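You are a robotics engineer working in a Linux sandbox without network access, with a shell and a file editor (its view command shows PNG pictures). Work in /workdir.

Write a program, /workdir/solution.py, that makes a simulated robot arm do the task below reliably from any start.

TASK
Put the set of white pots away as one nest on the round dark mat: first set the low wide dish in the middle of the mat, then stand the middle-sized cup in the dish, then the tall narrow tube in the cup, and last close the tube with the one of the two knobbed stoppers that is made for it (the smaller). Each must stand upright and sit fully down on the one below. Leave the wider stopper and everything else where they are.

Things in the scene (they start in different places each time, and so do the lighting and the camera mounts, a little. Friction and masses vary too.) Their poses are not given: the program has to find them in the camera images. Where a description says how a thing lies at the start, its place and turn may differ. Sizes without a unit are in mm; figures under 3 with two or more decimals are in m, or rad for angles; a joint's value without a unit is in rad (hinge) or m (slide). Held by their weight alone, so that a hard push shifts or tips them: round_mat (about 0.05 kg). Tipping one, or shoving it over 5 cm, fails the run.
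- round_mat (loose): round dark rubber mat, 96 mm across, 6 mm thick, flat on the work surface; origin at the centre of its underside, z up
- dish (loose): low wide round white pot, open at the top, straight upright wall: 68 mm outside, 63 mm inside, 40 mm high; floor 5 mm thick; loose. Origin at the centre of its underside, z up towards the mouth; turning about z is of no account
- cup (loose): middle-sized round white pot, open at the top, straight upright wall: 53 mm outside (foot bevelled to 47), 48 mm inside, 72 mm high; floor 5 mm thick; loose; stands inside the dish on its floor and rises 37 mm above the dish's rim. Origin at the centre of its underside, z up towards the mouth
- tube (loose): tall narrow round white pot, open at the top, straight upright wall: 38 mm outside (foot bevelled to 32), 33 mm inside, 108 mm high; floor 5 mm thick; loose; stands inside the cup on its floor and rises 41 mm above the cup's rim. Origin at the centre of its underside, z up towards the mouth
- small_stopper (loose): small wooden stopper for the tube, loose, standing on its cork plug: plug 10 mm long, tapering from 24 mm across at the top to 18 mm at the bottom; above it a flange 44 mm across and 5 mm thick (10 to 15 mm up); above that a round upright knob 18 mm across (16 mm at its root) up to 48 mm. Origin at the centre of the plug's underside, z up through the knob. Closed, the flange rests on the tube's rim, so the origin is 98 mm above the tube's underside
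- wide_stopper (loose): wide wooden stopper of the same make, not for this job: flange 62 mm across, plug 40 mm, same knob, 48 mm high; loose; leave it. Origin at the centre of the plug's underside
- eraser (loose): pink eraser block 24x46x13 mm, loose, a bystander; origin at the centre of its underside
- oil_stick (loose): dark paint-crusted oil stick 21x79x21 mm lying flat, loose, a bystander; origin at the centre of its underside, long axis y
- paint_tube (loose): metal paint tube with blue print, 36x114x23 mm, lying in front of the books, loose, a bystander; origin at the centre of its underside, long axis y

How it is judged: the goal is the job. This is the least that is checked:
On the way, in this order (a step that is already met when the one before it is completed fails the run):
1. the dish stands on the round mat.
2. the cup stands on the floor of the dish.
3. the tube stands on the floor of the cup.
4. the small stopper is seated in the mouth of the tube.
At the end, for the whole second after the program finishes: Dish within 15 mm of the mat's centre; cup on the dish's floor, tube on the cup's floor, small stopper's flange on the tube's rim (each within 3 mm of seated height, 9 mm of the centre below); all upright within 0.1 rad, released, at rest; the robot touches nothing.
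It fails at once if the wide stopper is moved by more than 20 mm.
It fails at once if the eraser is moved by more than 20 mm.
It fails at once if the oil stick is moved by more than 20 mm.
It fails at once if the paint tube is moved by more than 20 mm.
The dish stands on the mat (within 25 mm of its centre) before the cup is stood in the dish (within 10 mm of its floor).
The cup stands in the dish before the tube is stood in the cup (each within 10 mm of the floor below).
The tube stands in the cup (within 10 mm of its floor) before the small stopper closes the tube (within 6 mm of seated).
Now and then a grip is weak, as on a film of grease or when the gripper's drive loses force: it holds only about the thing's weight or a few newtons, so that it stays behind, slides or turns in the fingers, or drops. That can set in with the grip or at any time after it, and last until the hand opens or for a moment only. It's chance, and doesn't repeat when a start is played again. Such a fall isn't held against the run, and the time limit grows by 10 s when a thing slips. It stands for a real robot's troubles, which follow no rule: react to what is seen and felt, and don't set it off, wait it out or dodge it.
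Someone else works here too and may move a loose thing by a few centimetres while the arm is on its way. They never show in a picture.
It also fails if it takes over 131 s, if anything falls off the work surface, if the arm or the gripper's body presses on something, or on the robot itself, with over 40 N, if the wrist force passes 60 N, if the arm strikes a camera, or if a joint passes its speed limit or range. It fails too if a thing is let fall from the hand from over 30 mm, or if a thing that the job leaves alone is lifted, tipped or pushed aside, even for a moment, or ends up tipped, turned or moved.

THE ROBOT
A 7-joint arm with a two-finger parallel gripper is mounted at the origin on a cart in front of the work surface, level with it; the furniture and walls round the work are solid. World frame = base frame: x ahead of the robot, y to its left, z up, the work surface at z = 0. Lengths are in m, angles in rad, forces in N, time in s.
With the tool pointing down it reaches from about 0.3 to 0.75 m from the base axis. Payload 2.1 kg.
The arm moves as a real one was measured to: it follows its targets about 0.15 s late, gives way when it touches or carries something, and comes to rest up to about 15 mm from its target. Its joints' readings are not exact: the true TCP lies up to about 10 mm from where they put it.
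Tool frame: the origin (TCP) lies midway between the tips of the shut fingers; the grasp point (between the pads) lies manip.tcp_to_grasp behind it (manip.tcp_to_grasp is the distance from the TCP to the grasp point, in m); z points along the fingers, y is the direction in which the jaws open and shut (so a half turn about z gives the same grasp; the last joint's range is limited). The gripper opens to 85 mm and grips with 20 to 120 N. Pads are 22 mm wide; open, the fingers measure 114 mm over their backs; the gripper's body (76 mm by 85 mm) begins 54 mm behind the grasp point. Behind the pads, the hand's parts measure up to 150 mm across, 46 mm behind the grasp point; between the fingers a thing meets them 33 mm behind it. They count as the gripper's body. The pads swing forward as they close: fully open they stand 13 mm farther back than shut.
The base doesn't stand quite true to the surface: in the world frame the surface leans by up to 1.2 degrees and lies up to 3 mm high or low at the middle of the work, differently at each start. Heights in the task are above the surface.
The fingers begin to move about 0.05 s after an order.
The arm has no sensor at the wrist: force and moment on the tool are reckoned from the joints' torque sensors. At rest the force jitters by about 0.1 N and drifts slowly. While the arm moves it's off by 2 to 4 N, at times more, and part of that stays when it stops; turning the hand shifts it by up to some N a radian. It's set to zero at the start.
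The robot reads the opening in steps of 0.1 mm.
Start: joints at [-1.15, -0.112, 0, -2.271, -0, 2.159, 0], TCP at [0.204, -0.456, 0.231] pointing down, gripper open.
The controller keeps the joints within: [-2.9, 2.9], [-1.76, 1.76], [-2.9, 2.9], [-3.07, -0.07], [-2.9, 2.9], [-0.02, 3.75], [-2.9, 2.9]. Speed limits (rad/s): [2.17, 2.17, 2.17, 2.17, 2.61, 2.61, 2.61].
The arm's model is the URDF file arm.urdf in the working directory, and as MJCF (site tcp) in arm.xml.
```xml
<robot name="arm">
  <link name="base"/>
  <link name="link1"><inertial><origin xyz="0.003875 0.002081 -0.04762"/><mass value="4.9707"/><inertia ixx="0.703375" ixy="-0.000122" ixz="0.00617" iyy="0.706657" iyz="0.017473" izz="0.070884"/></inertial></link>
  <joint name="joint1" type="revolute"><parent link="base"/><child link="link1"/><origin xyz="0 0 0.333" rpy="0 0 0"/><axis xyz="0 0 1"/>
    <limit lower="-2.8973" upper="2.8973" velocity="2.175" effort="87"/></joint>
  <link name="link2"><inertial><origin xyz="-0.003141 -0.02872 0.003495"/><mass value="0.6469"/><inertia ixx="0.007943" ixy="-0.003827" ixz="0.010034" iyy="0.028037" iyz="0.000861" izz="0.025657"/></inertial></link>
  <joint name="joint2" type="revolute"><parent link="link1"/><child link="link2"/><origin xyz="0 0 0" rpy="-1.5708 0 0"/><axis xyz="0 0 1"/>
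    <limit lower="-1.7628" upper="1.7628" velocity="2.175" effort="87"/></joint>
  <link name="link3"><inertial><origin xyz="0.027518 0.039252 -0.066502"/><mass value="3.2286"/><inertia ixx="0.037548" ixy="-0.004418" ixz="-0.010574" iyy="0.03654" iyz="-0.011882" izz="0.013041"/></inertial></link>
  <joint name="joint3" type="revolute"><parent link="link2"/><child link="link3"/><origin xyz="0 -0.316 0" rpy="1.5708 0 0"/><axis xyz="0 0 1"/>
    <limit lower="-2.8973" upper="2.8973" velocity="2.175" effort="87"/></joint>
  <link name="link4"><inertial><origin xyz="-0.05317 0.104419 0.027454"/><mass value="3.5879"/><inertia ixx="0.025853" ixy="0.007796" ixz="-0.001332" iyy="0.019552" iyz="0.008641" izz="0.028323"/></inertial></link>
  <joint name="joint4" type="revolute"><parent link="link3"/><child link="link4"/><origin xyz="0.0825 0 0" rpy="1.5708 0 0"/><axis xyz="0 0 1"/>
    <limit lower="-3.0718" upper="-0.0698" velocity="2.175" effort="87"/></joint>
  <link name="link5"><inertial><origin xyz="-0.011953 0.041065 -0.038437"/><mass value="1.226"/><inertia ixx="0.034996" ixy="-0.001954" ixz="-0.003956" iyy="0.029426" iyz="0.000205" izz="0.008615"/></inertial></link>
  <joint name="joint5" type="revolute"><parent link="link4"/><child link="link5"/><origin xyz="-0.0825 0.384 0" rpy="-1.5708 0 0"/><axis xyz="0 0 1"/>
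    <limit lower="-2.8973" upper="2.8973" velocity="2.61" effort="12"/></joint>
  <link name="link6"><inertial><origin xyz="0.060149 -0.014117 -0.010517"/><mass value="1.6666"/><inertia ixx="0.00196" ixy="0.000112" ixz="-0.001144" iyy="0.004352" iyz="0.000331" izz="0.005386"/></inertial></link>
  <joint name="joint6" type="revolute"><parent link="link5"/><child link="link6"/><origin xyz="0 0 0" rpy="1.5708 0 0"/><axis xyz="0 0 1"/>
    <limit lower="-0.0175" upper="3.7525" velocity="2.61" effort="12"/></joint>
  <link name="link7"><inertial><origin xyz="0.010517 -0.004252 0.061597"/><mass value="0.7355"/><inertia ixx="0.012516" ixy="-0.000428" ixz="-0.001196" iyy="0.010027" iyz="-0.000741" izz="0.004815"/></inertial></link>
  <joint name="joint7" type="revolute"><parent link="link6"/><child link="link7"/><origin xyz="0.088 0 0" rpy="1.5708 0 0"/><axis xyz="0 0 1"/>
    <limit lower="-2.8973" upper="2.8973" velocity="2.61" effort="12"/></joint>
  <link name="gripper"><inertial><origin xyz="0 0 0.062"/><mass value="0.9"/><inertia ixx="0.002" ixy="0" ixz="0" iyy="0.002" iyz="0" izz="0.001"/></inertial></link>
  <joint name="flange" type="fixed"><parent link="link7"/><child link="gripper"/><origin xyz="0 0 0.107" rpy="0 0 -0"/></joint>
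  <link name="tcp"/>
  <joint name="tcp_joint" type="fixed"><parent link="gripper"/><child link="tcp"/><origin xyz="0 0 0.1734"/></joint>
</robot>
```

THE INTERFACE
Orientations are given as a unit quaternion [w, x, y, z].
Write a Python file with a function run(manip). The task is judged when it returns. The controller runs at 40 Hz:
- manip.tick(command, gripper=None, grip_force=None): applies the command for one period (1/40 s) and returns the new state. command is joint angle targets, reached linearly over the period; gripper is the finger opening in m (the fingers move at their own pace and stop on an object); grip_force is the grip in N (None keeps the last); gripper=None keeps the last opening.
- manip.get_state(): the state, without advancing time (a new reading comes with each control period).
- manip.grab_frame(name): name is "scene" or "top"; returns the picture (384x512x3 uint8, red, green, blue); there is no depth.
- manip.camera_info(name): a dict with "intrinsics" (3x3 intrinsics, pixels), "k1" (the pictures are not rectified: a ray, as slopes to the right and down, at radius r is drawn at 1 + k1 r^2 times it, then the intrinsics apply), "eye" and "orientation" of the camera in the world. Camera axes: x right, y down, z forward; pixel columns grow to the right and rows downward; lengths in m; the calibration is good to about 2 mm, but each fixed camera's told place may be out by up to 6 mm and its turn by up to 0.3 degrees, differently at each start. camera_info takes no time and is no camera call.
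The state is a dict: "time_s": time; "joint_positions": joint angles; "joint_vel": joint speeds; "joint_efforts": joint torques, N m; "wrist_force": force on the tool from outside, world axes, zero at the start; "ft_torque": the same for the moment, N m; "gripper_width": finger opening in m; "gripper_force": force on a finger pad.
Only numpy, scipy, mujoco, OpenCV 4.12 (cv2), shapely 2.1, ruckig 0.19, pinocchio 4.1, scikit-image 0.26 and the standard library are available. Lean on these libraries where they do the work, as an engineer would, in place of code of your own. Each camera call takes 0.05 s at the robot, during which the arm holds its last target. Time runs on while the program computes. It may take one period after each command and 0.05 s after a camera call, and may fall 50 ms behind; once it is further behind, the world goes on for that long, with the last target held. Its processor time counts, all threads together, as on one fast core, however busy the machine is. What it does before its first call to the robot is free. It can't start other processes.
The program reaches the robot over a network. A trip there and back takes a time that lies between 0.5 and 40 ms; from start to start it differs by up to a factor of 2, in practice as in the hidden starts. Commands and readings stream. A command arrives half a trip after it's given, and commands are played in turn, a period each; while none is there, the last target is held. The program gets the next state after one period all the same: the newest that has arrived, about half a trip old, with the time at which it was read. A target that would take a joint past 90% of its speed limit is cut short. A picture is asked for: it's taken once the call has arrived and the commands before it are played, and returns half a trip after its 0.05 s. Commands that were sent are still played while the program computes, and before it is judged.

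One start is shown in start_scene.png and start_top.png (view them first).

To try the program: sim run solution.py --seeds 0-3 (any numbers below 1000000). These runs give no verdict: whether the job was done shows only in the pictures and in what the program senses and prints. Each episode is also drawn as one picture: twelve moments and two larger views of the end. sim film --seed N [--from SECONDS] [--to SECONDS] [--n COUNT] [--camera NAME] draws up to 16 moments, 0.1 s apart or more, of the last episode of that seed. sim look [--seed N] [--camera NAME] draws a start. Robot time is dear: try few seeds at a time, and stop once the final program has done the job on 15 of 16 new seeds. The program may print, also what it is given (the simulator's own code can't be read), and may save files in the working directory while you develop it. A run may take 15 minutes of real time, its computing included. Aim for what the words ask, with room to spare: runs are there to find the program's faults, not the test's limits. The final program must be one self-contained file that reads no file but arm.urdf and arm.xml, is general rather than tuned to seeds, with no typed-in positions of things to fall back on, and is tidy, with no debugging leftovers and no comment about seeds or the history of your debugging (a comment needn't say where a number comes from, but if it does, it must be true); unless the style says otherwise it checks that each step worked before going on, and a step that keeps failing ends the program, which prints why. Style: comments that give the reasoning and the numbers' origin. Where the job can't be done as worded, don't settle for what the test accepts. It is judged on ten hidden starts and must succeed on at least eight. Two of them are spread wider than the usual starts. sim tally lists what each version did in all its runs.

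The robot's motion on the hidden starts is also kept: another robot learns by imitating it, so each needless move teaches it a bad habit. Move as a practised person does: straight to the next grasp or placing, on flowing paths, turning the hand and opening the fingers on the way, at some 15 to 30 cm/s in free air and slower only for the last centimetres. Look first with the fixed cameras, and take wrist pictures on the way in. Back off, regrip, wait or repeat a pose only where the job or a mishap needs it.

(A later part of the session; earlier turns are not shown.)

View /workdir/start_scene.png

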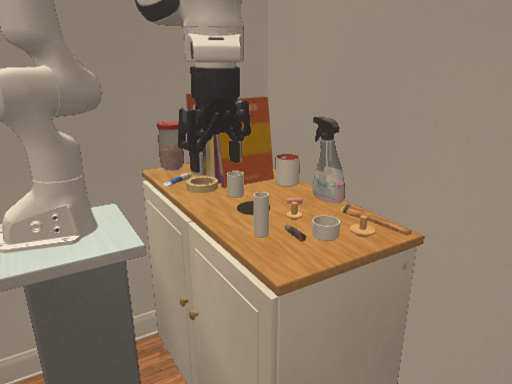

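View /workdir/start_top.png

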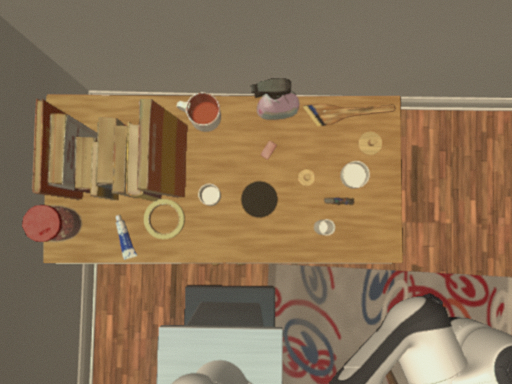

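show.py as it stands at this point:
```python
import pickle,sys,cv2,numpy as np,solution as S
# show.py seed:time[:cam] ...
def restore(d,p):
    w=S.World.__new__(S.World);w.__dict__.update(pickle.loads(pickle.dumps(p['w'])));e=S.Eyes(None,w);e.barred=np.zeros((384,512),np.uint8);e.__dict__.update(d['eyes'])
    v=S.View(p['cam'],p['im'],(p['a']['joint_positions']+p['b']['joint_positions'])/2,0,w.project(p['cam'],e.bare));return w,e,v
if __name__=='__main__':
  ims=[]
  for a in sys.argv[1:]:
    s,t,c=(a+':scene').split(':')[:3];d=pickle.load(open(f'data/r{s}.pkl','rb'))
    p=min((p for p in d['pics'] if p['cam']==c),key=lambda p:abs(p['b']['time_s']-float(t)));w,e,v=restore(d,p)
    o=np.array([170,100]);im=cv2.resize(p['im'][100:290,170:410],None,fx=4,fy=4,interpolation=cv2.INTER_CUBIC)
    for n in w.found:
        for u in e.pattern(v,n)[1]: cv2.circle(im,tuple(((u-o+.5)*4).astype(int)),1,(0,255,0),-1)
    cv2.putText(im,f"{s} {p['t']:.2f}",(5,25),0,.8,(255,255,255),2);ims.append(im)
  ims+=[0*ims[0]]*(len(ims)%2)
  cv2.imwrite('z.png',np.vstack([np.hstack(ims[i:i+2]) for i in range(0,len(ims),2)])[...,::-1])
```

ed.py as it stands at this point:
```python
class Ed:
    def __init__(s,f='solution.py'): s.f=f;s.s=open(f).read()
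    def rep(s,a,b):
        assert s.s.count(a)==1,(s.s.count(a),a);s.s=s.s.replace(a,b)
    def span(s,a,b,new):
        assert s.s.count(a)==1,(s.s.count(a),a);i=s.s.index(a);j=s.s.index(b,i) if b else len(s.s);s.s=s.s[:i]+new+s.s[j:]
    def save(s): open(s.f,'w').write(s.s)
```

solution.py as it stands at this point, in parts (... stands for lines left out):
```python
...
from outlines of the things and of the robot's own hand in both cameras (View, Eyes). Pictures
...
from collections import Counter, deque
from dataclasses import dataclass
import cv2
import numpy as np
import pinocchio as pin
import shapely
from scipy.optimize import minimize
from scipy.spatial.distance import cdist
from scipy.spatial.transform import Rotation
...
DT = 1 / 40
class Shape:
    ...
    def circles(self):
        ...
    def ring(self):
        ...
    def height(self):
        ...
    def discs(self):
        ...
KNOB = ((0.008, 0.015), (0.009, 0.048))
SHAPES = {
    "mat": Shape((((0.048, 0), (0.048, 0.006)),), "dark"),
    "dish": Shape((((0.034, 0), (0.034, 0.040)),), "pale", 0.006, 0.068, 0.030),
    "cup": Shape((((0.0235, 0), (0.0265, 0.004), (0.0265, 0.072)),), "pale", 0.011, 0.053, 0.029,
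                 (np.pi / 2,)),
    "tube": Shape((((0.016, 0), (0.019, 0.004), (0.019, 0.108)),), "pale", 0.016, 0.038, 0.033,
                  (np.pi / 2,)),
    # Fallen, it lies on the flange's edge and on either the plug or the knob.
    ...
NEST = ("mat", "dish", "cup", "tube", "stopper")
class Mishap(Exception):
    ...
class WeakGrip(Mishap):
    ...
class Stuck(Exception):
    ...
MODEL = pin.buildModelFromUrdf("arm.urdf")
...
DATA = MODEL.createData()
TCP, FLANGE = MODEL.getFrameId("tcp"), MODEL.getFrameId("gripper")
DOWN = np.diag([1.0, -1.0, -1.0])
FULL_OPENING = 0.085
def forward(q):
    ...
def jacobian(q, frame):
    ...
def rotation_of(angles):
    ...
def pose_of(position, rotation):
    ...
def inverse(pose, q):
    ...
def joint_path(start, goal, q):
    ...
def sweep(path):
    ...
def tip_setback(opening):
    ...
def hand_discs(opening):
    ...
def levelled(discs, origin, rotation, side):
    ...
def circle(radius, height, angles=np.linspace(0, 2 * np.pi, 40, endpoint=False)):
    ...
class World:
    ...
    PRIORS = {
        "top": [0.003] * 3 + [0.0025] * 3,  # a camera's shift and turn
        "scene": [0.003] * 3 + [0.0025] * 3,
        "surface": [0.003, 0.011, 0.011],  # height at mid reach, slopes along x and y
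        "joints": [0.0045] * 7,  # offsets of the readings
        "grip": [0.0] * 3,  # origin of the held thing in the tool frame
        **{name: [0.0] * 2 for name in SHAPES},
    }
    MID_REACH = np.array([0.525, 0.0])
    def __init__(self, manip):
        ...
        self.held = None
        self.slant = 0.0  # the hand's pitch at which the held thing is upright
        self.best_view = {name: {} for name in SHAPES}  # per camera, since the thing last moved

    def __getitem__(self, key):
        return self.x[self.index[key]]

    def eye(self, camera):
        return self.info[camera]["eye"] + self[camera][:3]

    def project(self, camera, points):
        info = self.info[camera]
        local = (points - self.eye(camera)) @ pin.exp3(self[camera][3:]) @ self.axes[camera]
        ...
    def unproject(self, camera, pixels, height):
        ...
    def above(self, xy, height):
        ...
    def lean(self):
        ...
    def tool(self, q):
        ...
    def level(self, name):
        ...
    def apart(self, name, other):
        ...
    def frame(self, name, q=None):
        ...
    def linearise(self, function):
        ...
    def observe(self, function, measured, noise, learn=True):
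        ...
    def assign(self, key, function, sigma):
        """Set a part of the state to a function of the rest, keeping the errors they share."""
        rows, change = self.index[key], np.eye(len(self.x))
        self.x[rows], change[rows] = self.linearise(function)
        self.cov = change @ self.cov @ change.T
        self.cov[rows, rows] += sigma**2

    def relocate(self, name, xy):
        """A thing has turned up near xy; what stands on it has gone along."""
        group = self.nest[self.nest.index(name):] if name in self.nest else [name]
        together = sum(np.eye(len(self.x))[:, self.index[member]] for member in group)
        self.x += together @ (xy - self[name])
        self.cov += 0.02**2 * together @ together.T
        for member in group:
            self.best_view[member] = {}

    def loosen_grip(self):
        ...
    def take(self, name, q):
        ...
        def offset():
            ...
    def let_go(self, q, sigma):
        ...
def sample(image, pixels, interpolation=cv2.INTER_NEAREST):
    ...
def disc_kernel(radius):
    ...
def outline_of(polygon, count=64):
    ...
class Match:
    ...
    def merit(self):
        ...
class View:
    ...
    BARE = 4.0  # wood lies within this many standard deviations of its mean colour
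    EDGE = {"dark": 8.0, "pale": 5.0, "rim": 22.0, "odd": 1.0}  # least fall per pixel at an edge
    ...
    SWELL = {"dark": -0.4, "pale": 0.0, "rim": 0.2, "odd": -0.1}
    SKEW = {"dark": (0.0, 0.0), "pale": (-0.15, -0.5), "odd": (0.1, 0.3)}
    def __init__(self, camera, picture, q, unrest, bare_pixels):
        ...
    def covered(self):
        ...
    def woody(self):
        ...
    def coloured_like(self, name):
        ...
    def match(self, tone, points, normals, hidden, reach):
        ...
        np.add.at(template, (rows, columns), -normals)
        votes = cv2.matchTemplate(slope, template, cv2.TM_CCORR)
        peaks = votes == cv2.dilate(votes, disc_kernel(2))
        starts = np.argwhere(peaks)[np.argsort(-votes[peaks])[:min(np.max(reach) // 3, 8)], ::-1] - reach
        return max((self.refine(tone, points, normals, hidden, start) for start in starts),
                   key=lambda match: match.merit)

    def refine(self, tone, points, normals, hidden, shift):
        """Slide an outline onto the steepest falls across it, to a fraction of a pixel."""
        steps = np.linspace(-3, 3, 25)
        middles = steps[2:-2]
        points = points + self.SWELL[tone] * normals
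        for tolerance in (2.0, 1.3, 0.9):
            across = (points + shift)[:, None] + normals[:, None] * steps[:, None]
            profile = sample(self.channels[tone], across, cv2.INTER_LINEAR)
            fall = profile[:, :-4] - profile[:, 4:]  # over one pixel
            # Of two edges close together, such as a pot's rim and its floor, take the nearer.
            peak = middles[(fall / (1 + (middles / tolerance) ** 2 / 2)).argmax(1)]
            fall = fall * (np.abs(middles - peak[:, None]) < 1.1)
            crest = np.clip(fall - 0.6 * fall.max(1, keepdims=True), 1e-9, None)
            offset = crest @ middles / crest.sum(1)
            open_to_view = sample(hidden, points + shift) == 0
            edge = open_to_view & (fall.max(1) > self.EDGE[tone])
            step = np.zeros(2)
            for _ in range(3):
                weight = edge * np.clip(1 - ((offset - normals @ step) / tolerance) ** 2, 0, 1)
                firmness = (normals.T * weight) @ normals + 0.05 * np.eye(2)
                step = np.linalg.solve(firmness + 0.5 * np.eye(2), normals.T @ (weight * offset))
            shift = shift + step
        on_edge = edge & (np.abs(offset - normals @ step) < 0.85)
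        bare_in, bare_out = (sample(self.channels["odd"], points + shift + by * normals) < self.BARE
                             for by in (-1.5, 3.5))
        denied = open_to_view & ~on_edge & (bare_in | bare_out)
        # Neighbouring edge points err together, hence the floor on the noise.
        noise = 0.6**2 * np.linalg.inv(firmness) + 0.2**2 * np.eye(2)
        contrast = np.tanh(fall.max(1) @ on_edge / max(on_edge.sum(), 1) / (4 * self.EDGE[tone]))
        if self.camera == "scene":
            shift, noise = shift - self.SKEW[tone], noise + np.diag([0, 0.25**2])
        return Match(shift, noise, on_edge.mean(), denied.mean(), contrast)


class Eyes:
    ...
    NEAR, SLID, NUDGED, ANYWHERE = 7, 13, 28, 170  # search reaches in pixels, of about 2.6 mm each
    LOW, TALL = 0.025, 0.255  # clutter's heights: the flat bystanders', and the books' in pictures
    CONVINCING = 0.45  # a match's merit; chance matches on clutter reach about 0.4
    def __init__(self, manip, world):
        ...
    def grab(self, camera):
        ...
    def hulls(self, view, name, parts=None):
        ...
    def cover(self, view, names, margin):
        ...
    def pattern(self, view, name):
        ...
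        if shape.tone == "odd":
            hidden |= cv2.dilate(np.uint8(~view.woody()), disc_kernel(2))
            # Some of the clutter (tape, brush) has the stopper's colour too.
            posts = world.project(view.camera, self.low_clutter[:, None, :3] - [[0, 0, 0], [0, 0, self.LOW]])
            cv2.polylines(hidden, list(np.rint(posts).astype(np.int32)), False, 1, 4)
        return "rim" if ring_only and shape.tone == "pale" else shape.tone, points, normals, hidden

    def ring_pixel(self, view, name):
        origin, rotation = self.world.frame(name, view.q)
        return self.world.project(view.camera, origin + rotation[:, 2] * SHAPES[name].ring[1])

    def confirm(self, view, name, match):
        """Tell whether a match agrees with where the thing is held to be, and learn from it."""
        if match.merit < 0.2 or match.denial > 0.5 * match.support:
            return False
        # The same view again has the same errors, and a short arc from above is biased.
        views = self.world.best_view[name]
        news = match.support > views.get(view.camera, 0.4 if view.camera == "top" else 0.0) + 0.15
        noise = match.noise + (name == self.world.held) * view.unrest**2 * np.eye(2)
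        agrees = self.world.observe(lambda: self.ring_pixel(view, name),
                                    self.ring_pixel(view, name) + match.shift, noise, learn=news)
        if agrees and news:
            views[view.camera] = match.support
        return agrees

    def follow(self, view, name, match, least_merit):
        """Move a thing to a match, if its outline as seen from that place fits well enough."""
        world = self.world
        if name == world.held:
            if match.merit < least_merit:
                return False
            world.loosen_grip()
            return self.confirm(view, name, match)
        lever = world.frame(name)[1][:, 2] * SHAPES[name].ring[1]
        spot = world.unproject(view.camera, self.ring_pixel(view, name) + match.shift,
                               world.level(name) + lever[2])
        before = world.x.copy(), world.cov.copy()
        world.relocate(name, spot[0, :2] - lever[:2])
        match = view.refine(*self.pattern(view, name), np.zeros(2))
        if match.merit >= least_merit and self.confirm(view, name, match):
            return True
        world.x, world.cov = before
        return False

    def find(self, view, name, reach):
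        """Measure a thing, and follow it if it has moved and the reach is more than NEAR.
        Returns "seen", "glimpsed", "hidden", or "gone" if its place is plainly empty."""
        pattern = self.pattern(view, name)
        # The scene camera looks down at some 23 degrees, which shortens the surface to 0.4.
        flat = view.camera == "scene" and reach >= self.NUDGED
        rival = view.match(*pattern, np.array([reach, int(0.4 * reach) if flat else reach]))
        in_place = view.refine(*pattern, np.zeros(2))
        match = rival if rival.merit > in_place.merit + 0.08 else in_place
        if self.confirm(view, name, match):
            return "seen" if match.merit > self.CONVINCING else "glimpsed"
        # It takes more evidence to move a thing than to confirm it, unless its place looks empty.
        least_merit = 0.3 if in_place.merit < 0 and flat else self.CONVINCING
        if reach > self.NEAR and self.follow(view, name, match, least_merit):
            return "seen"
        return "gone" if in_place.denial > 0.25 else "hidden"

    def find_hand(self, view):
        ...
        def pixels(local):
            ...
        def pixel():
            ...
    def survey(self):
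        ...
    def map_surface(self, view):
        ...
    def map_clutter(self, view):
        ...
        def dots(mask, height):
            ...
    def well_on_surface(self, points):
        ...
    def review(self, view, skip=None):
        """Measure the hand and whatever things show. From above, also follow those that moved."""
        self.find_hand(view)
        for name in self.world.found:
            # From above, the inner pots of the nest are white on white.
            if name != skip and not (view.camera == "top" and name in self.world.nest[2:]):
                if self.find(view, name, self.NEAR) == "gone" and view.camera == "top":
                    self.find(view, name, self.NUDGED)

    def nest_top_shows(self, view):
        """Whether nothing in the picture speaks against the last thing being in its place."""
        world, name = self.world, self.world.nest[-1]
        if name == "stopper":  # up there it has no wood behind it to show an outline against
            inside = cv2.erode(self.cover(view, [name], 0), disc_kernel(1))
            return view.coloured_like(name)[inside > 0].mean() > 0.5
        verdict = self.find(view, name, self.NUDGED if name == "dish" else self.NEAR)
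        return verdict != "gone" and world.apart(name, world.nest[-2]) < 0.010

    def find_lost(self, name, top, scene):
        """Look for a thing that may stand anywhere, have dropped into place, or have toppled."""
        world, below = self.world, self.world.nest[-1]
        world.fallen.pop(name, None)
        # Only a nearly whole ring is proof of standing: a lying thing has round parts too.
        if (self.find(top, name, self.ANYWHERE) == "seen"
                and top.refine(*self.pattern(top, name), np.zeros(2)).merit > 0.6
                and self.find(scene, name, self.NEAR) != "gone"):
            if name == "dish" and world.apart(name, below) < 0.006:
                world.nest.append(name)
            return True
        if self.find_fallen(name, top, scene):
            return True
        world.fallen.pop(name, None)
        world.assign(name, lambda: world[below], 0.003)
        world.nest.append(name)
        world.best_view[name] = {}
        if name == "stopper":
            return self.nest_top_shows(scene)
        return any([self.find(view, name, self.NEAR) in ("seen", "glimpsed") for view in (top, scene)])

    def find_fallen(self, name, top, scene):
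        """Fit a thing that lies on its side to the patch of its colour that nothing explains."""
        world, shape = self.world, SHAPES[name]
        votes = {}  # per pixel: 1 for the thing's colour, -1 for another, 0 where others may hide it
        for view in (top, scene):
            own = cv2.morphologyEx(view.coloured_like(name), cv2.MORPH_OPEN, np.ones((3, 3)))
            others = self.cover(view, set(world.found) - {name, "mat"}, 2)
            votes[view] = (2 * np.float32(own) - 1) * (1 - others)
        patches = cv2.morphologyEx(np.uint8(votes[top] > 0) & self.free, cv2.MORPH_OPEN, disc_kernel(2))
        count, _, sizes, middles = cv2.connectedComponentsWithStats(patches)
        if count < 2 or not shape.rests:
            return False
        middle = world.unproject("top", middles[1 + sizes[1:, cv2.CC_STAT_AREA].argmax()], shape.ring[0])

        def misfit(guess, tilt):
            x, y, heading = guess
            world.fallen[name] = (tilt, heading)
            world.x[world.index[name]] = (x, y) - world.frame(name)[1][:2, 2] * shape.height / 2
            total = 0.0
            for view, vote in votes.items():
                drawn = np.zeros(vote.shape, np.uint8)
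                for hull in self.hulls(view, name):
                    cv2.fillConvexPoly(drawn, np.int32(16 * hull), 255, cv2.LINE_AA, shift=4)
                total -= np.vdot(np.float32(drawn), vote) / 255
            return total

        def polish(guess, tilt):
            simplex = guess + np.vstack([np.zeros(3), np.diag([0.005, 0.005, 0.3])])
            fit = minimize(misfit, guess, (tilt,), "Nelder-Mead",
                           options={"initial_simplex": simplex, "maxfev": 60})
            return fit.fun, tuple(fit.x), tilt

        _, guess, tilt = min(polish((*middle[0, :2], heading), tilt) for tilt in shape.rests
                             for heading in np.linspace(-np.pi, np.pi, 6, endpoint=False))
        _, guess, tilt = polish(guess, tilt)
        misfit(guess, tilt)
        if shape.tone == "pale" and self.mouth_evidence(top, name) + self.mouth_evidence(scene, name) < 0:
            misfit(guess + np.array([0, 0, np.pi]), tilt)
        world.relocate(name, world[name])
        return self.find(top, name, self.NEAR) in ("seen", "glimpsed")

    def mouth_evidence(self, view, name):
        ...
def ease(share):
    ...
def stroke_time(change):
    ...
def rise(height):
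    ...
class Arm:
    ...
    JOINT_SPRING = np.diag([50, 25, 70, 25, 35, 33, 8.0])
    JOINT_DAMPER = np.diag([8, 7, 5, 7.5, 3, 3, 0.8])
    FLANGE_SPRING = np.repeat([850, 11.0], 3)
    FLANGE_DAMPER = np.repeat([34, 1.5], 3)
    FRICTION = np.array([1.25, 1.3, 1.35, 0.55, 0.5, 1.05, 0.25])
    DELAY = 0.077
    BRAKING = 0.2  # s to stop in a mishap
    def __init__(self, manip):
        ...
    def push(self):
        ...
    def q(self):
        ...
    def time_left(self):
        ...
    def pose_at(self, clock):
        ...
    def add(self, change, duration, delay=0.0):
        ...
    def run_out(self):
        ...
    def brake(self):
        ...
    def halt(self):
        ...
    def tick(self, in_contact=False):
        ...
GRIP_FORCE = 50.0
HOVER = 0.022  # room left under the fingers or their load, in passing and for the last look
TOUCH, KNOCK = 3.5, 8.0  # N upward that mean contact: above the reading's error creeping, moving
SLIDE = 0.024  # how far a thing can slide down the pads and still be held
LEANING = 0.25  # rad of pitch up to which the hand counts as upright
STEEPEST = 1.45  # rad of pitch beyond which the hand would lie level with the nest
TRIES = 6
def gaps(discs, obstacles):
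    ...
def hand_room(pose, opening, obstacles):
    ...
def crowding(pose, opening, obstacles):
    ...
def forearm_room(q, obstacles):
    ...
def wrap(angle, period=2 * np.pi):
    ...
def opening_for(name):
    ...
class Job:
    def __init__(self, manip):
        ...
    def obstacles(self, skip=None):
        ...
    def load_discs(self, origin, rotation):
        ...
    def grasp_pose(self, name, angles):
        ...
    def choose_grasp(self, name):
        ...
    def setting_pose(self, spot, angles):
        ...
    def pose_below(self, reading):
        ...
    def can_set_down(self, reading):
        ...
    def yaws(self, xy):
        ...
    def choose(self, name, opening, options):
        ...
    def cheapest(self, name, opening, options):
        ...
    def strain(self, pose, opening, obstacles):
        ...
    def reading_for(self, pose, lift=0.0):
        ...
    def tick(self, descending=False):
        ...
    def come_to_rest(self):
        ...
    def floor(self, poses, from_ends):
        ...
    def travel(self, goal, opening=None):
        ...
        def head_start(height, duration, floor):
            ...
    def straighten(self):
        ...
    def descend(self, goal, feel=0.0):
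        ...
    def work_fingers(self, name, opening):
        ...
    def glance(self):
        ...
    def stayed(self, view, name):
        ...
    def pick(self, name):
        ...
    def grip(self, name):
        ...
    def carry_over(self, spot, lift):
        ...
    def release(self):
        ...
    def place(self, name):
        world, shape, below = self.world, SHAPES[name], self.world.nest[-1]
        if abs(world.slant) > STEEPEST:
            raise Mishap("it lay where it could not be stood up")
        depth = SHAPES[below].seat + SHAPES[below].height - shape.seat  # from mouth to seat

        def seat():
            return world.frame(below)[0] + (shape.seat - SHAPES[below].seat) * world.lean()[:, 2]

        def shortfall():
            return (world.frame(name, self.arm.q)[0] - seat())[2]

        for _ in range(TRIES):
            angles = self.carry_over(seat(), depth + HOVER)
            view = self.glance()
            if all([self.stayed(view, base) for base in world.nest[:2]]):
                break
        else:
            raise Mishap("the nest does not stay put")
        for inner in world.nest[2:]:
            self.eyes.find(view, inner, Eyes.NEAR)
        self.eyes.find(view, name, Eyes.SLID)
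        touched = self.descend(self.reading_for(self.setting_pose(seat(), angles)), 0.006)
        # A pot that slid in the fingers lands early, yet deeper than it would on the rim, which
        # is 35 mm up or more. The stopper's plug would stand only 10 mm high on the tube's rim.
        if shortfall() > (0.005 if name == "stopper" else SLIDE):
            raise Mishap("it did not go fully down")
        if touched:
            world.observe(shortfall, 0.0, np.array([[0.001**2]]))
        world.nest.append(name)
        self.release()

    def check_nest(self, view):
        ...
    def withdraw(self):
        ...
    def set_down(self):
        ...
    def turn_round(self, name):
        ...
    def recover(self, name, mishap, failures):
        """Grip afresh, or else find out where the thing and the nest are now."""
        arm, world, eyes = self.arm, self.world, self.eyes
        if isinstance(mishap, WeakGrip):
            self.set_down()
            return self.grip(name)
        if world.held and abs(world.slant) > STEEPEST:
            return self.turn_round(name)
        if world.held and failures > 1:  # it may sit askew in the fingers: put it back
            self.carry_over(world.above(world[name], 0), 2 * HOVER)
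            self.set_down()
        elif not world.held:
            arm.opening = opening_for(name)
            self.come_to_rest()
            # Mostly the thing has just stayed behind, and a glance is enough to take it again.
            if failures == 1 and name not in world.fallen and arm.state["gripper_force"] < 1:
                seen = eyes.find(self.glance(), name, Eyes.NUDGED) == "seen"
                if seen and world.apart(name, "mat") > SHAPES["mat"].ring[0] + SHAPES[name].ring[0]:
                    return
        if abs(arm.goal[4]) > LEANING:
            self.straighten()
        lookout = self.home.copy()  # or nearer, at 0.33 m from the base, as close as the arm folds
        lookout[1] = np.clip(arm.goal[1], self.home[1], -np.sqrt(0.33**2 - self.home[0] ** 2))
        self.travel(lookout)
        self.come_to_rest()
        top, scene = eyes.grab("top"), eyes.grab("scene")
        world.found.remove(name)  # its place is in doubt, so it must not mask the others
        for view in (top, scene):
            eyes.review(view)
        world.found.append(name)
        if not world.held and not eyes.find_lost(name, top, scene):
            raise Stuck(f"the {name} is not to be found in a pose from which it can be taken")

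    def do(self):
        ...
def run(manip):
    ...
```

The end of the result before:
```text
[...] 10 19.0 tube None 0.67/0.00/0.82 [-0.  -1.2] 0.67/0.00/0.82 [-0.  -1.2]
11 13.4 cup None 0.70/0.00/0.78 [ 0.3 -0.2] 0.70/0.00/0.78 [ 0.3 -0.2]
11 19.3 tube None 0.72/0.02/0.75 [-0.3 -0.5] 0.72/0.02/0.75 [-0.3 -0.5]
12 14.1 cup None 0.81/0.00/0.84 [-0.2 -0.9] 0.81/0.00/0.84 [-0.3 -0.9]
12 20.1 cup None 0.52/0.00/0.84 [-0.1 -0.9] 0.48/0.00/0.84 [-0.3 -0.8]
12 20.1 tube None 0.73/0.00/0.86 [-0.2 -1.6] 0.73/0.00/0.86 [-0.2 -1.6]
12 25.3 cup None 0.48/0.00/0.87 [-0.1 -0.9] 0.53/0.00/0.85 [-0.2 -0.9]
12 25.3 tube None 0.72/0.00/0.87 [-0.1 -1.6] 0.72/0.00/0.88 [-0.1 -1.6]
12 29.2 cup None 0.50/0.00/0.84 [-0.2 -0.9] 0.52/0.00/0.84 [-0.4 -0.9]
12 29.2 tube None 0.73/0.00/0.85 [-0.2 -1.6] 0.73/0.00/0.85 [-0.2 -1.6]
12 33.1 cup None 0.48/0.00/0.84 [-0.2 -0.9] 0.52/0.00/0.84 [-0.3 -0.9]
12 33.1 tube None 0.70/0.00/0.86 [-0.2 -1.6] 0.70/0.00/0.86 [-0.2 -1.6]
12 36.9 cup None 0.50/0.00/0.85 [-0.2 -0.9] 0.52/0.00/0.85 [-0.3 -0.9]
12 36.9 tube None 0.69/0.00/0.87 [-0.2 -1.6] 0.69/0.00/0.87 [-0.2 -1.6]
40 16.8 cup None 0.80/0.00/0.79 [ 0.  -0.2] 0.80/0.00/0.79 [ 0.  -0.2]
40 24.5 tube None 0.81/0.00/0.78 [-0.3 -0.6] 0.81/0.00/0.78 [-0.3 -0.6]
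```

```bash
cd /workdir && cat > t2.py <<'E'
import sys,pickle,numpy as np,solution as S,cv2
from show import restore
ims=[]
for a in sys.argv[1:]:
    s,t=a.split(':');d=pickle.load(open(f'data/r{s}.pkl','rb'))
    p=min((p for p in d['pics'] if p['cam']=='top'),key=lambda p:abs(p['t']-float(t)))
    p['w'].setdefault('fallen',{});p['w'].setdefault('slant',0)
    w,e,v=restore(d,p);c=e.ring_pixel(v,'cup').astype(int);o=c-28;K=8
    im=cv2.resize(p['im'][o[1]:o[1]+56,o[0]:o[0]+56],None,fx=K,fy=K,interpolation=cv2.INTER_CUBIC)
    for n in w.nest:
        for u in e.pattern(v,n)[1][::2]: cv2.circle(im,tuple(((u-o+.5)*K).astype(int)),1,(255,0,0),-1)
    ims.append(im);print(a,w['mat'],w.eye('top'))
cv2.imwrite('z.png',np.vstack([np.hstack(ims[i:i+3]) for i in range(0,len(ims),3)])[...,::-1])
E
python t2.py 12:14.1 12:20.1 10:19 3:19.8 40:24.5 f7:17.7
```

View /workdir/z.png

```text
12:14.1 [ 0.59450316 -0.06475477] [ 0.39072552 -0.05823622  1.38978322]
12:20.1 [ 0.59480351 -0.06465772] [ 0.39090112 -0.05815949  1.38988352]
10:19 [ 0.60330454 -0.01963374] [ 0.43511938 -0.07522646  1.39338516]
3:19.8 [ 0.52586237 -0.17611253] [ 0.40289987 -0.0716209   1.37656775]
40:24.5 [ 0.47980344 -0.34087251] [ 0.42384417 -0.07028523  1.36028767]
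f7:17.7 [ 0.6226513  -0.33484219] [ 0.41733402 -0.0712043   1.35645808]
```

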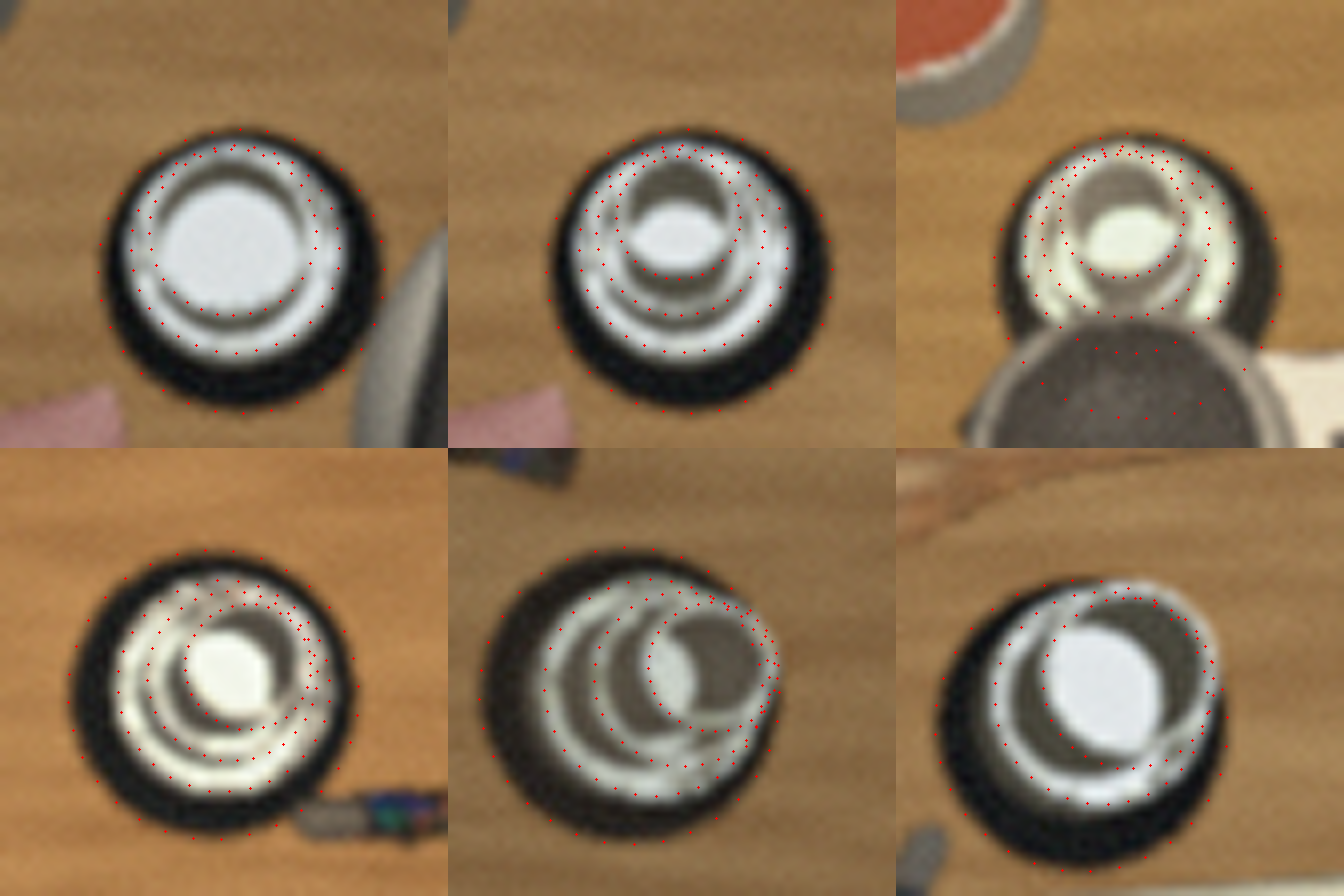

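```bash
cd /workdir && cat > t3.py <<'E'
import sys,pickle,numpy as np,solution as S,cv2
from show import restore
np.set_printoptions(precision=1,suppress=True,linewidth=200)
for seed in sys.argv[1:]:
    d=pickle.load(open(f'data/r{seed}.pkl','rb'));tt=np.array([float(l[:6]) for l in d['txt'] if ' take ' in l]);seen=set()
    for p,p2 in zip(d['pics'],d['pics'][1:]):
        if p['cam']!='top' or not ((tt-p['t']>0)&(tt-p['t']<.6)).any():continue
        k=len(p['w']['nest'])
        if k in seen:continue
        seen.add(k)
        for truth,n in ((True,S.NEST[k-1]),(False,S.NEST[k])):
            if n not in('cup','tube'):continue
            out=[]
            for pp in(p,p2):
                pp['w'].setdefault('fallen',{});pp['w'].setdefault('slant',0)
                w,e,v=restore(d,pp)
                if not truth: w.x[w.index[n]]=w[w.nest[-1]];w.nest.append(n)
                m=v.refine(*e.pattern(v,n),np.zeros(2));out.append(f'{m.support:.2f}/{m.denial:.2f} {m.shift}')
            ins=cv2.erode(e.cover(v,[n],0),S.disc_kernel(1))>e.cover(v,set(w.found)-{n,'mat'},1)
            print(truth,n,seed,*out,'share',ins.sum(),ins.any() and v.coloured_like(n)[ins].mean().round(2))
E
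python t3.py f7 1 2 3 4 5 6 8 9 10 11 12 40 | sort
```

```text
False cup 1 0.34/0.00 [-2.2  1.9] 0.02/0.36 [-1.2  0.5] share 252 0.0
False cup 10 0.45/0.03 [ 0.1 -1.9] 0.00/0.00 [0.1 0.5] share 146 0.62
False cup 11 0.33/0.00 [-0.  -0.6] 0.00/0.34 [1.1 1.5] share 228 0.0
False cup 12 0.41/0.00 [-0.2 -1.8] 0.05/0.00 [2.3 0.7] share 146 0.79
False cup 2 0.47/0.00 [ 1.  -0.3] 0.00/0.14 [-0.8  0.5] share 49 0.0
False cup 3 0.03/0.00 [-0.7  1.6] 0.00/0.34 [0.1 0.5] share 186 0.02
False cup 4 0.41/0.00 [ 1.1 -0.3] 0.00/0.23 [0.1 0.5] share 185 0.28
False cup 40 0.48/0.00 [0.3 0.4] 0.03/0.28 [-0.5  0.5] share 229 0.06
False cup 5 0.38/0.00 [ 1.4 -0.6] 0.03/0.25 [1.1 0.5] share 209 0.17
False cup 6 0.47/0.00 [1.2 0.2] 0.00/0.23 [0.1 0.5] share 182 0.12
False cup 8 0.48/0.00 [-1.7  1.2] 0.02/0.12 [1.3 1.3] share 127 0.08
False cup 9 0.38/0.00 [-0.5  0.1] 0.06/0.02 [1.6 0.7] share 216 0.69
False cup f7 0.39/0.03 [-0.6  0.3] 0.00/0.02 [-0.5  0.5] share 219 0.77
False tube 1 0.30/0.00 [-0.4 -0.2] 0.02/0.33 [-0.2  0.8] share 216 0.0
False tube 10 0.38/0.02 [-1.1 -1.2] 0.17/0.00 [2.6 1.5] share 119 0.69
False tube 11 0.39/0.03 [-0.5 -0.1] 0.02/0.33 [-1.4  0.4] share 203 0.01
False tube 12 0.38/0.00 [-0.2 -1.4] 0.19/0.00 [-0.9  1.2] share 127 0.98
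False tube 2 0.00/0.00 [0. 0.] 0.08/0.05 [ 0.3 -0.5] share 76 0.01
False tube 3 0.98/0.00 [-2.7  2.3] 0.11/0.00 [ 1.5 -0.2] share 159 0.93
False tube 4 0.45/0.00 [-0.3 -1.2] 0.02/0.05 [-1.3  1.4] share 165 0.81
False tube 40 0.39/0.02 [-1.  -0.7] 0.11/0.14 [-1.4  0.5] share 212 0.81
False tube 5 0.39/0.00 [ 0.5 -0.2] 0.14/0.14 [2.  0.2] share 218 0.79
False tube 6 0.41/0.00 [-0.3 -0.9] 0.11/0.02 [ 0.4 -0.3] share 146 0.95
False tube 8 0.52/0.00 [2.6 0.2] 0.08/0.09 [-0.6  2.2] share 162 0.31
False tube 9 0.39/0.05 [-1.1  0.3] 0.08/0.00 [2.2 0.8] share 184 1.0
False tube f7 0.38/0.06 [-1.   0.5] 0.00/0.00 [-0.7  0.4] share 178 1.0
True cup 1 0.41/0.00 [0.3 0.2] 0.31/0.00 [0.5 0.6] share 252 1.0
True cup 10 0.72/0.02 [-0.4 -1. ] 0.30/0.00 [0.2 0. ] share 137 1.0
True cup 11 0.70/0.00 [ 0.3 -0.2] 0.42/0.00 [0.1 0.3] share 225 1.0
True cup 12 0.81/0.00 [-0.2 -0.9] 0.36/0.00 [0.2 0. ] share 146 1.0
True cup 2 0.22/0.00 [ 0.5 -2.2] 0.19/0.00 [0.5 0.1] share 51 1.0
True cup 3 0.61/0.00 [ 1.  -1.1] 0.33/0.00 [0.4 1. ] share 181 1.0
True cup 4 0.64/0.00 [-0.  -0.7] 0.38/0.00 [0.3 0.6] share 194 1.0
True cup 40 0.80/0.00 [ 0.  -0.2] 0.31/0.00 [0.2 0.1] share 240 1.0
True cup 5 0.66/0.00 [ 0.2 -0.2] 0.28/0.02 [0.2 0.1] share 214 1.0
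True cup 6 0.70/0.00 [ 0.2 -0.4] 0.30/0.00 [0.3 0.4] share 180 1.0
True cup 8 0.44/0.00 [ 1.6 -0.4] 0.20/0.00 [0.9 0. ] share 130 1.0
True cup 9 0.78/0.00 [-0.3 -0.5] 0.33/0.00 [0.2 0.1] share 229 1.0
True cup f7 0.81/0.00 [-0.  -0.8] 0.27/0.00 [0.1 0.1] share 205 1.0
True tube 1 0.75/0.00 [ 0.2 -0.8] 0.36/0.00 [0.9 0.6] share 218 1.0
True tube 10 0.67/0.00 [-0.  -1.2] 0.28/0.00 [0.5 0.9] share 119 1.0
True tube 11 0.72/0.02 [-0.3 -0.5] 0.36/0.00 [-0.  0.] share 194 1.0
True tube 12 0.73/0.00 [-0.2 -1.6] 0.20/0.00 [-0.4  0.1] share 127 1.0
True tube 2 0.27/0.00 [1.9 0.5] 0.27/0.00 [0.8 0.7] share 77 1.0
True tube 3 0.66/0.00 [ 1.  -1.5] 0.22/0.00 [0.9 0.1] share 147 1.0
True tube 4 0.61/0.00 [ 0.2 -0.6] 0.25/0.00 [0.4 0.7] share 168 1.0
True tube 40 0.81/0.00 [-0.3 -0.6] 0.36/0.00 [0.2 0.1] share 214 1.0
True tube 5 0.73/0.00 [-0.1 -0.4] 0.36/0.00 [0.2 0.3] share 216 1.0
True tube 6 0.66/0.00 [ 0.3 -0.6] 0.16/0.00 [0.1 0.4] share 145 1.0
True tube 8 0.41/0.00 [ 0.8 -1.4] 0.14/0.00 [ 1.  -0.6] share 153 0.35
True tube 9 0.84/0.00 [-0.1 -0.7] 0.22/0.00 [-0.  -0.3] share 182 1.0
```

```bash
cd /workdir && python - <<'E'
from ed import Ed
e=Ed()
e.rep('''    def relocate(self, name, xy):
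        """A thing has turned up near xy; what stands on it has gone along."""''','''    def relocate(self, name, xy, sigma=0.02):
        """A thing has turned up near xy; what stands on it has gone along."""''')
e.rep("self.cov += 0.02**2 * together","self.cov += sigma**2 * together")
e.rep('''        noise = match.noise + (name == self.world.held) * view.unrest**2 * np.eye(2)
''','''        noise = match.noise + (name == self.world.held) * view.unrest**2 * np.eye(2)
        if view.camera == "top" and name in self.world.inner:  # its rim merges with the others
            noise = noise + 0.7**2 * np.eye(2)
''')
e.rep('''    def eye(self, camera):''','''    @property
    def inner(self):
        """What stands in the dish."""
        return self.nest[2:]

    def eye(self, camera):''')
e.span('''        pattern = self.pattern(view, name)
        # The scene camera looks down''','''        if self.confirm(view, name, match):
            return "seen" if''','''        pattern = self.pattern(view, name)
        match = in_place = view.refine(*pattern, np.zeros(2))
        # The scene camera looks down at some 23 degrees, which shortens the surface to 0.4.
        flat = view.camera == "scene" and reach >= self.NUDGED
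        if name not in self.world.inner:  # their play is 2 pixels; a search finds the other pots
            rival = view.match(*pattern, np.array([reach, int(0.4 * reach) if flat else reach]))
            match = rival if rival.merit > in_place.merit + 0.08 else in_place
''')
e.rep('''            # From above, the inner pots of the nest are white on white.
            if name != skip and not (view.camera == "top" and name in self.world.nest[2:]):''','''            # An inner pot's place is known better from setting it down than it shows from above.
            if name != skip and not (view.camera == "top" and name in self.world.inner):''')
e.rep('''    def nest_top_shows(self, view):''','''    def take_stock(self, name):
        """Look at everything anew after a mishap with a thing; tells whether that was found."""
        world, top, scene = self.world, self.grab("top"), self.grab("scene")
        world.found.remove(name)  # its place is in doubt, so it must not mask the others
        for member in world.nest:  # each may have been knocked about within its play
            world.relocate(member, world[member], 0.003)
        for view in (top, scene):
            self.review(view)
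        for pot in world.inner:
            self.find(top, pot, self.NEAR)
        world.found.append(name)
        return name == world.held or self.find_lost(name, top, scene)

    def nest_top_shows(self, view):''')
e.span('''        top, scene = eyes.grab("top"), eyes.grab("scene")
        world.found.remove''','''            raise Stuck(f"the {name} is not to be found''','''        if not eyes.take_stock(name):
''')
e.rep("for inner in world.nest[2:]:\n            self.eyes.find(view, inner, Eyes.NEAR)","for pot in world.inner:\n            self.eyes.find(view, pot, Eyes.NEAR)")
e.rep('''        return any([self.find(view, name, self.NEAR) in ("seen", "glimpsed") for view in (top, scene)])
''','''        # In the two pictures together, a nested pot has over 0.8; the empty nest, up to 0.6.
        merit = sum(self.merit_in_place(view, name) for view in (top, scene))
        for view in (top, scene):
            self.find(view, name, self.NEAR)
        return merit > 0.7
''')
e.rep("and top.refine(*self.pattern(top, name), np.zeros(2)).merit > 0.6","and self.merit_in_place(top, name) > 0.6")
e.rep('''    def ring_pixel(self, view, name):''','''    def merit_in_place(self, view, name):
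        return view.refine(*self.pattern(view, name)).merit

    def ring_pixel(self, view, name):''')
e.rep("def refine(self, tone, points, normals, hidden, shift):","def refine(self, tone, points, normals, hidden, shift=(0.0, 0.0)):")
e.s=e.s.replace("refine(*pattern, np.zeros(2))","refine(*pattern)").replace("refine(*self.pattern(view, name), np.zeros(2))","refine(*self.pattern(view, name))")
e.rep('''        return self.find(top, name, self.NEAR) in ("seen", "glimpsed")''','''        return self.find(top, name, self.NEAR) == "seen"''')
e.save()
E
cat > t4.py <<'E'
import sys,pickle,numpy as np,solution as S,cv2
from show import restore
np.set_printoptions(precision=1,suppress=True,linewidth=200)
def stock(d,p,p2,n,pop):
    for pp in(p,p2): pp['w'].setdefault('fallen',{});pp['w'].setdefault('slant',0);pp['w'].setdefault('best_view',{n:{} for n in S.SHAPES})
    w,e,v=restore(d,p);v2=restore(d,p2)[2]
    if not hasattr(e,'inland') or e.inland is None:
        p0=d['pics'][1];p0['w'].setdefault('fallen',{});w0,e0,_=restore(d,p0);v0=S.View('top',d['pics'][0]['im'],v.q,0,w0.project('top',e.bare));e0.map_surface(v0);e0.map_clutter(v0)
        e.__dict__.update({k:x for k,x in e0.__dict__.items() if k!='world'})
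    e.grab=lambda c:v if c=='top' else v2
    if pop:w.nest.pop()
    b={m:w[m] for m in S.NEST};r=e.take_stock(n)
    return r,n in w.nest,w.fallen,[((w[m]-b[m])*1e3) for m in S.NEST[:S.NEST.index(n)+1]]
for seed in sys.argv[1:]:
    d=pickle.load(open(f'data/r{seed}.pkl','rb'));tt=np.array([float(l[:6]) for l in d['txt'] if ' take ' in l]);seen=set()
    tl=np.array([float(l[:6]) for l in d['txt'] if '!lost' in l]+[999])
    for p,p2 in zip(d['pics'],d['pics'][1:]):
        k=len(p['w']['nest'])
        if p['cam']=='top' and ((tl-p['t']>0)&(tl-p['t']<.9)).any(): print('LOST',seed,round(p['t'],1),S.NEST[k],*stock(d,p,p2,S.NEST[k],0))
        if p['cam']!='top' or not ((tt-p['t']>0)&(tt-p['t']<.6)).any() or k in seen or k==1:continue
        seen.add(k);print('nested',S.NEST[k-1],seed,*stock(d,p,p2,S.NEST[k-1],1))
E
python t4.py f7 f9 f12 1 3 4 5 6 9 10 11 12 40 | sort | sed 's/array//g;s/np.float64//g'
```

```text
LOST 12 25.3 stopper True False {'stopper': ((1.946067149650854), (1.3911276427797927))} [([0.6, 0.1]), ([-0.3, -0.2]), ([0.3, 0.5]), ([0.9, 1.1]), ([ 28. , -34.3])]
LOST 5 19.4 tube True False {} [([-0.1,  0. ]), ([0.2, 1.3]), ([ 0.2, -0. ]), ([ 9.5, 21.2])]
LOST 6 17.5 tube True False {} [([ 0.2, -0.1]), ([-0.2,  0.7]), ([ 0.2, -0.6]), ([-18.5, -15.7])]
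LOST 9 24.6 stopper True False {'stopper': ((1.946067149650854), (0.7659122458311736))} [([ 0.1, -0.1]), ([1.7, 1.3]), ([1.7, 0.8]), ([1.9, 0.3]), ([24.7, 35.8])]
LOST f12 23.9 stopper True False {'stopper': ((1.946067149650854), (0.7972504288866532))} [([0.6, 0.1]), ([-0.3, -0.1]), ([0.1, 0.7]), ([0.6, 1.4]), ([ 50.5, -70.1])]
LOST f7 17.7 tube True False {'tube': (1.5707963267948966, (4.774951613410944))} [([-0.3, -0. ]), ([1.5, 1.4]), ([ 3.9, -1.3]), ([-29. , -11.9])]
LOST f7 24.1 tube True False {'tube': (1.5707963267948966, (4.755022760379411))} [([0.2, 0.2]), ([2.1, 1.6]), ([ 4.1, -1.2]), ([ 1.8, -0.8])]
LOST f7 45.3 tube True False {} [([0.1, 0.1]), ([1.6, 1.6]), ([ 4.1, -0.7]), ([-0. ,  0.1])]
LOST f9 24.6 stopper True False {'stopper': ((1.946067149650854), (0.7659122458311736))} [([ 0.1, -0.1]), ([1.7, 1.3]), ([1.7, 0.8]), ([1.9, 0.3]), ([24.7, 35.8])]
nested cup 1 False True {} [([-0.2, -0.8]), ([ 0.7, -0.1]), ([-0.3, -2.3])]
nested cup 10 True True {} [([0.9, 0.5]), ([0.6, 0.6]), ([1.5, 0.9])]
nested cup 11 True True {} [([-0.3, -0.2]), ([0.2, 0.6]), ([-0.3, -0.4])]
nested cup 12 True True {} [([0.6, 0.1]), ([0.2, 0.1]), ([1.2, 0.3])]
nested cup 3 True True {} [([0.6, 0.1]), ([ 1. , -0.4]), ([ 0.7, -2.5])]
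nested cup 4 True True {} [([0.7, 0.3]), ([ 0.3, -0.1]), ([ 0.6, -0.4])]
nested cup 40 True True {} [([1. , 0.3]), ([1. , 0.8]), ([1. , 0.2])]
nested cup 5 True True {} [([-0.1, -0.4]), ([0.1, 0.2]), ([-0.1, -0.8])]
nested cup 6 True True {} [([-0.3, -0.3]), ([-0.1,  0.2]), ([ 0. , -0.7])]
nested cup 9 True True {} [([-0.1, -0.1]), ([-0.2,  0.5]), ([0.5, 0.3])]
nested cup f12 True True {} [([0.6, 0. ]), ([0.2, 0.1]), ([1.1, 0.1])]
nested cup f7 True True {} [([-0.2,  0.2]), ([0.1, 0.9]), ([0.8, 0.5])]
nested cup f9 True True {} [([-0.1, -0.1]), ([-0.2,  0.5]), ([0.5, 0.3])]
nested dish 1 True True {} [([ 0.1, -0. ]), ([ 2.1, -0.1])]
nested dish 10 True True {} [([0.4, 0.1]), ([0., 0.])]
nested dish 11 True True {} [([ 0.3, -0.1]), ([0.7, 0. ])]
nested dish 12 True True {} [([0.4, 0.2]), ([0.2, 0.1])]
nested dish 3 True True {} [([-0.6, -0.7]), ([ 1.2, -0.6])]
nested dish 4 True True {} [([ 0.4, -0.1]), ([-0.,  0.])]
nested dish 40 True True {} [([ 0.2, -0.4]), ([-0.1, -0.1])]
nested dish 5 True True {} [([ 0.1, -0.9]), ([ 0.1, -0.4])]
nested dish 6 True True {} [([ 0. , -0.2]), ([-0.,  0.])]
nested dish 9 True True {} [([ 0.1, -0.1]), ([-0.1,  0.1])]
nested dish f12 True True {} [([0.5, 0.2]), ([0.4, 0.2])]
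nested dish f7 True True {} [([ 0.9, -0.4]), ([ 0.1, -0. ])]
nested dish f9 True True {} [([ 0.1, -0.1]), ([-0.1,  0.1])]
nested tube 1 True True {} [([ 0.1, -0.1]), ([1. , 0.2]), ([ 0.4, -1.2]), ([ 1.2, -1.8])]
nested tube 10 True True {} [([1.2, 0.4]), ([0.7, 0.3]), ([ 1.8, -0.1]), ([ 1.8, -0.5])]
nested tube 11 True True {} [([0.1, 0.1]), ([0.4, 0.2]), ([0.3, 0. ]), ([0.3, 0.6])]
nested tube 12 True True {} [([0.1, 0.2]), ([-0.6, -0. ]), ([1.1, 0.8]), ([3.6, 0.4])]
nested tube 3 True False {} [([-0.2, -0.1]), ([0.5, 0. ]), ([ 0.1, -1.4]), ([183.2,  73. ])]
nested tube 4 True False {} [([0.6, 0.1]), ([0.4, 0.5]), ([1. , 0.3]), ([129.8, 123.8])]
nested tube 40 True True {} [([-0.2, -0.1]), ([-0.1,  0.8]), ([0.4, 0.2]), ([0.3, 0.2])]
nested tube 5 True True {} [([ 0. , -0.4]), ([0.3, 1. ]), ([ 0.7, -0. ]), ([ 0.3, -0.2])]
nested tube 6 True True {} [([ 0.2, -0.1]), ([0.1, 0.5]), ([ 0.5, -0.7]), ([ 1.5, -0.6])]
nested tube 9 True True {} [([-0.2, -0. ]), ([-0.2,  0.7]), ([0.4, 1.1]), ([1.6, 0.1])]
nested tube f12 True True {} [([0.2, 0.3]), ([-0.5,  0. ]), ([0.5, 0.9]), ([0.9, 1.7])]
nested tube f9 True True {} [([-0.2, -0. ]), ([-0.2,  0.7]), ([0.4, 1.1]), ([1.6, 0.1])]
```

```bash
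cd /workdir && python show.py 3:19.8:top 4:18.1:top; python - <<'E'
import pickle,numpy as np,cv2,solution as S
from show import restore
ims=[]
for s,t,dd in(('3',19.8,(.1832,.073)),('4',18.1,(.1298,.1238))):
    d=pickle.load(open(f'data/r{s}.pkl','rb'));p=min((p for p in d['pics'] if p['cam']=='top'),key=lambda p:abs(p['t']-t));p['w'].setdefault('fallen',{});w,e,v=restore(d,p)
    im=p['im'].copy();cv2.circle(im,tuple(w.project('top',w.above(w['tube']+dd,.108)).astype(int)),12,(255,0,0),1);ims.append(cv2.resize(im,None,fx=1.6,fy=1.6))
cv2.imwrite('z.png',np.hstack(ims)[...,::-1])
E
```

View /workdir/z.png

```text
Traceback (most recent call last):
  File "/workdir/show.py", line 13, in <module>
    for u in e.pattern(v,n)[1]: cv2.circle(im,tuple(((u-o+.5)*4).astype(int)),1,(0,255,0),-1)
             ~~~~~~~~~^^^^^
  File "/workdir/solution.py", line 490, in pattern
    ring_only = view.camera == "top" and name not in world.fallen
                                                     ^^^^^^^^^^^^
AttributeError: 'World' object has no attribute 'fallen'
```

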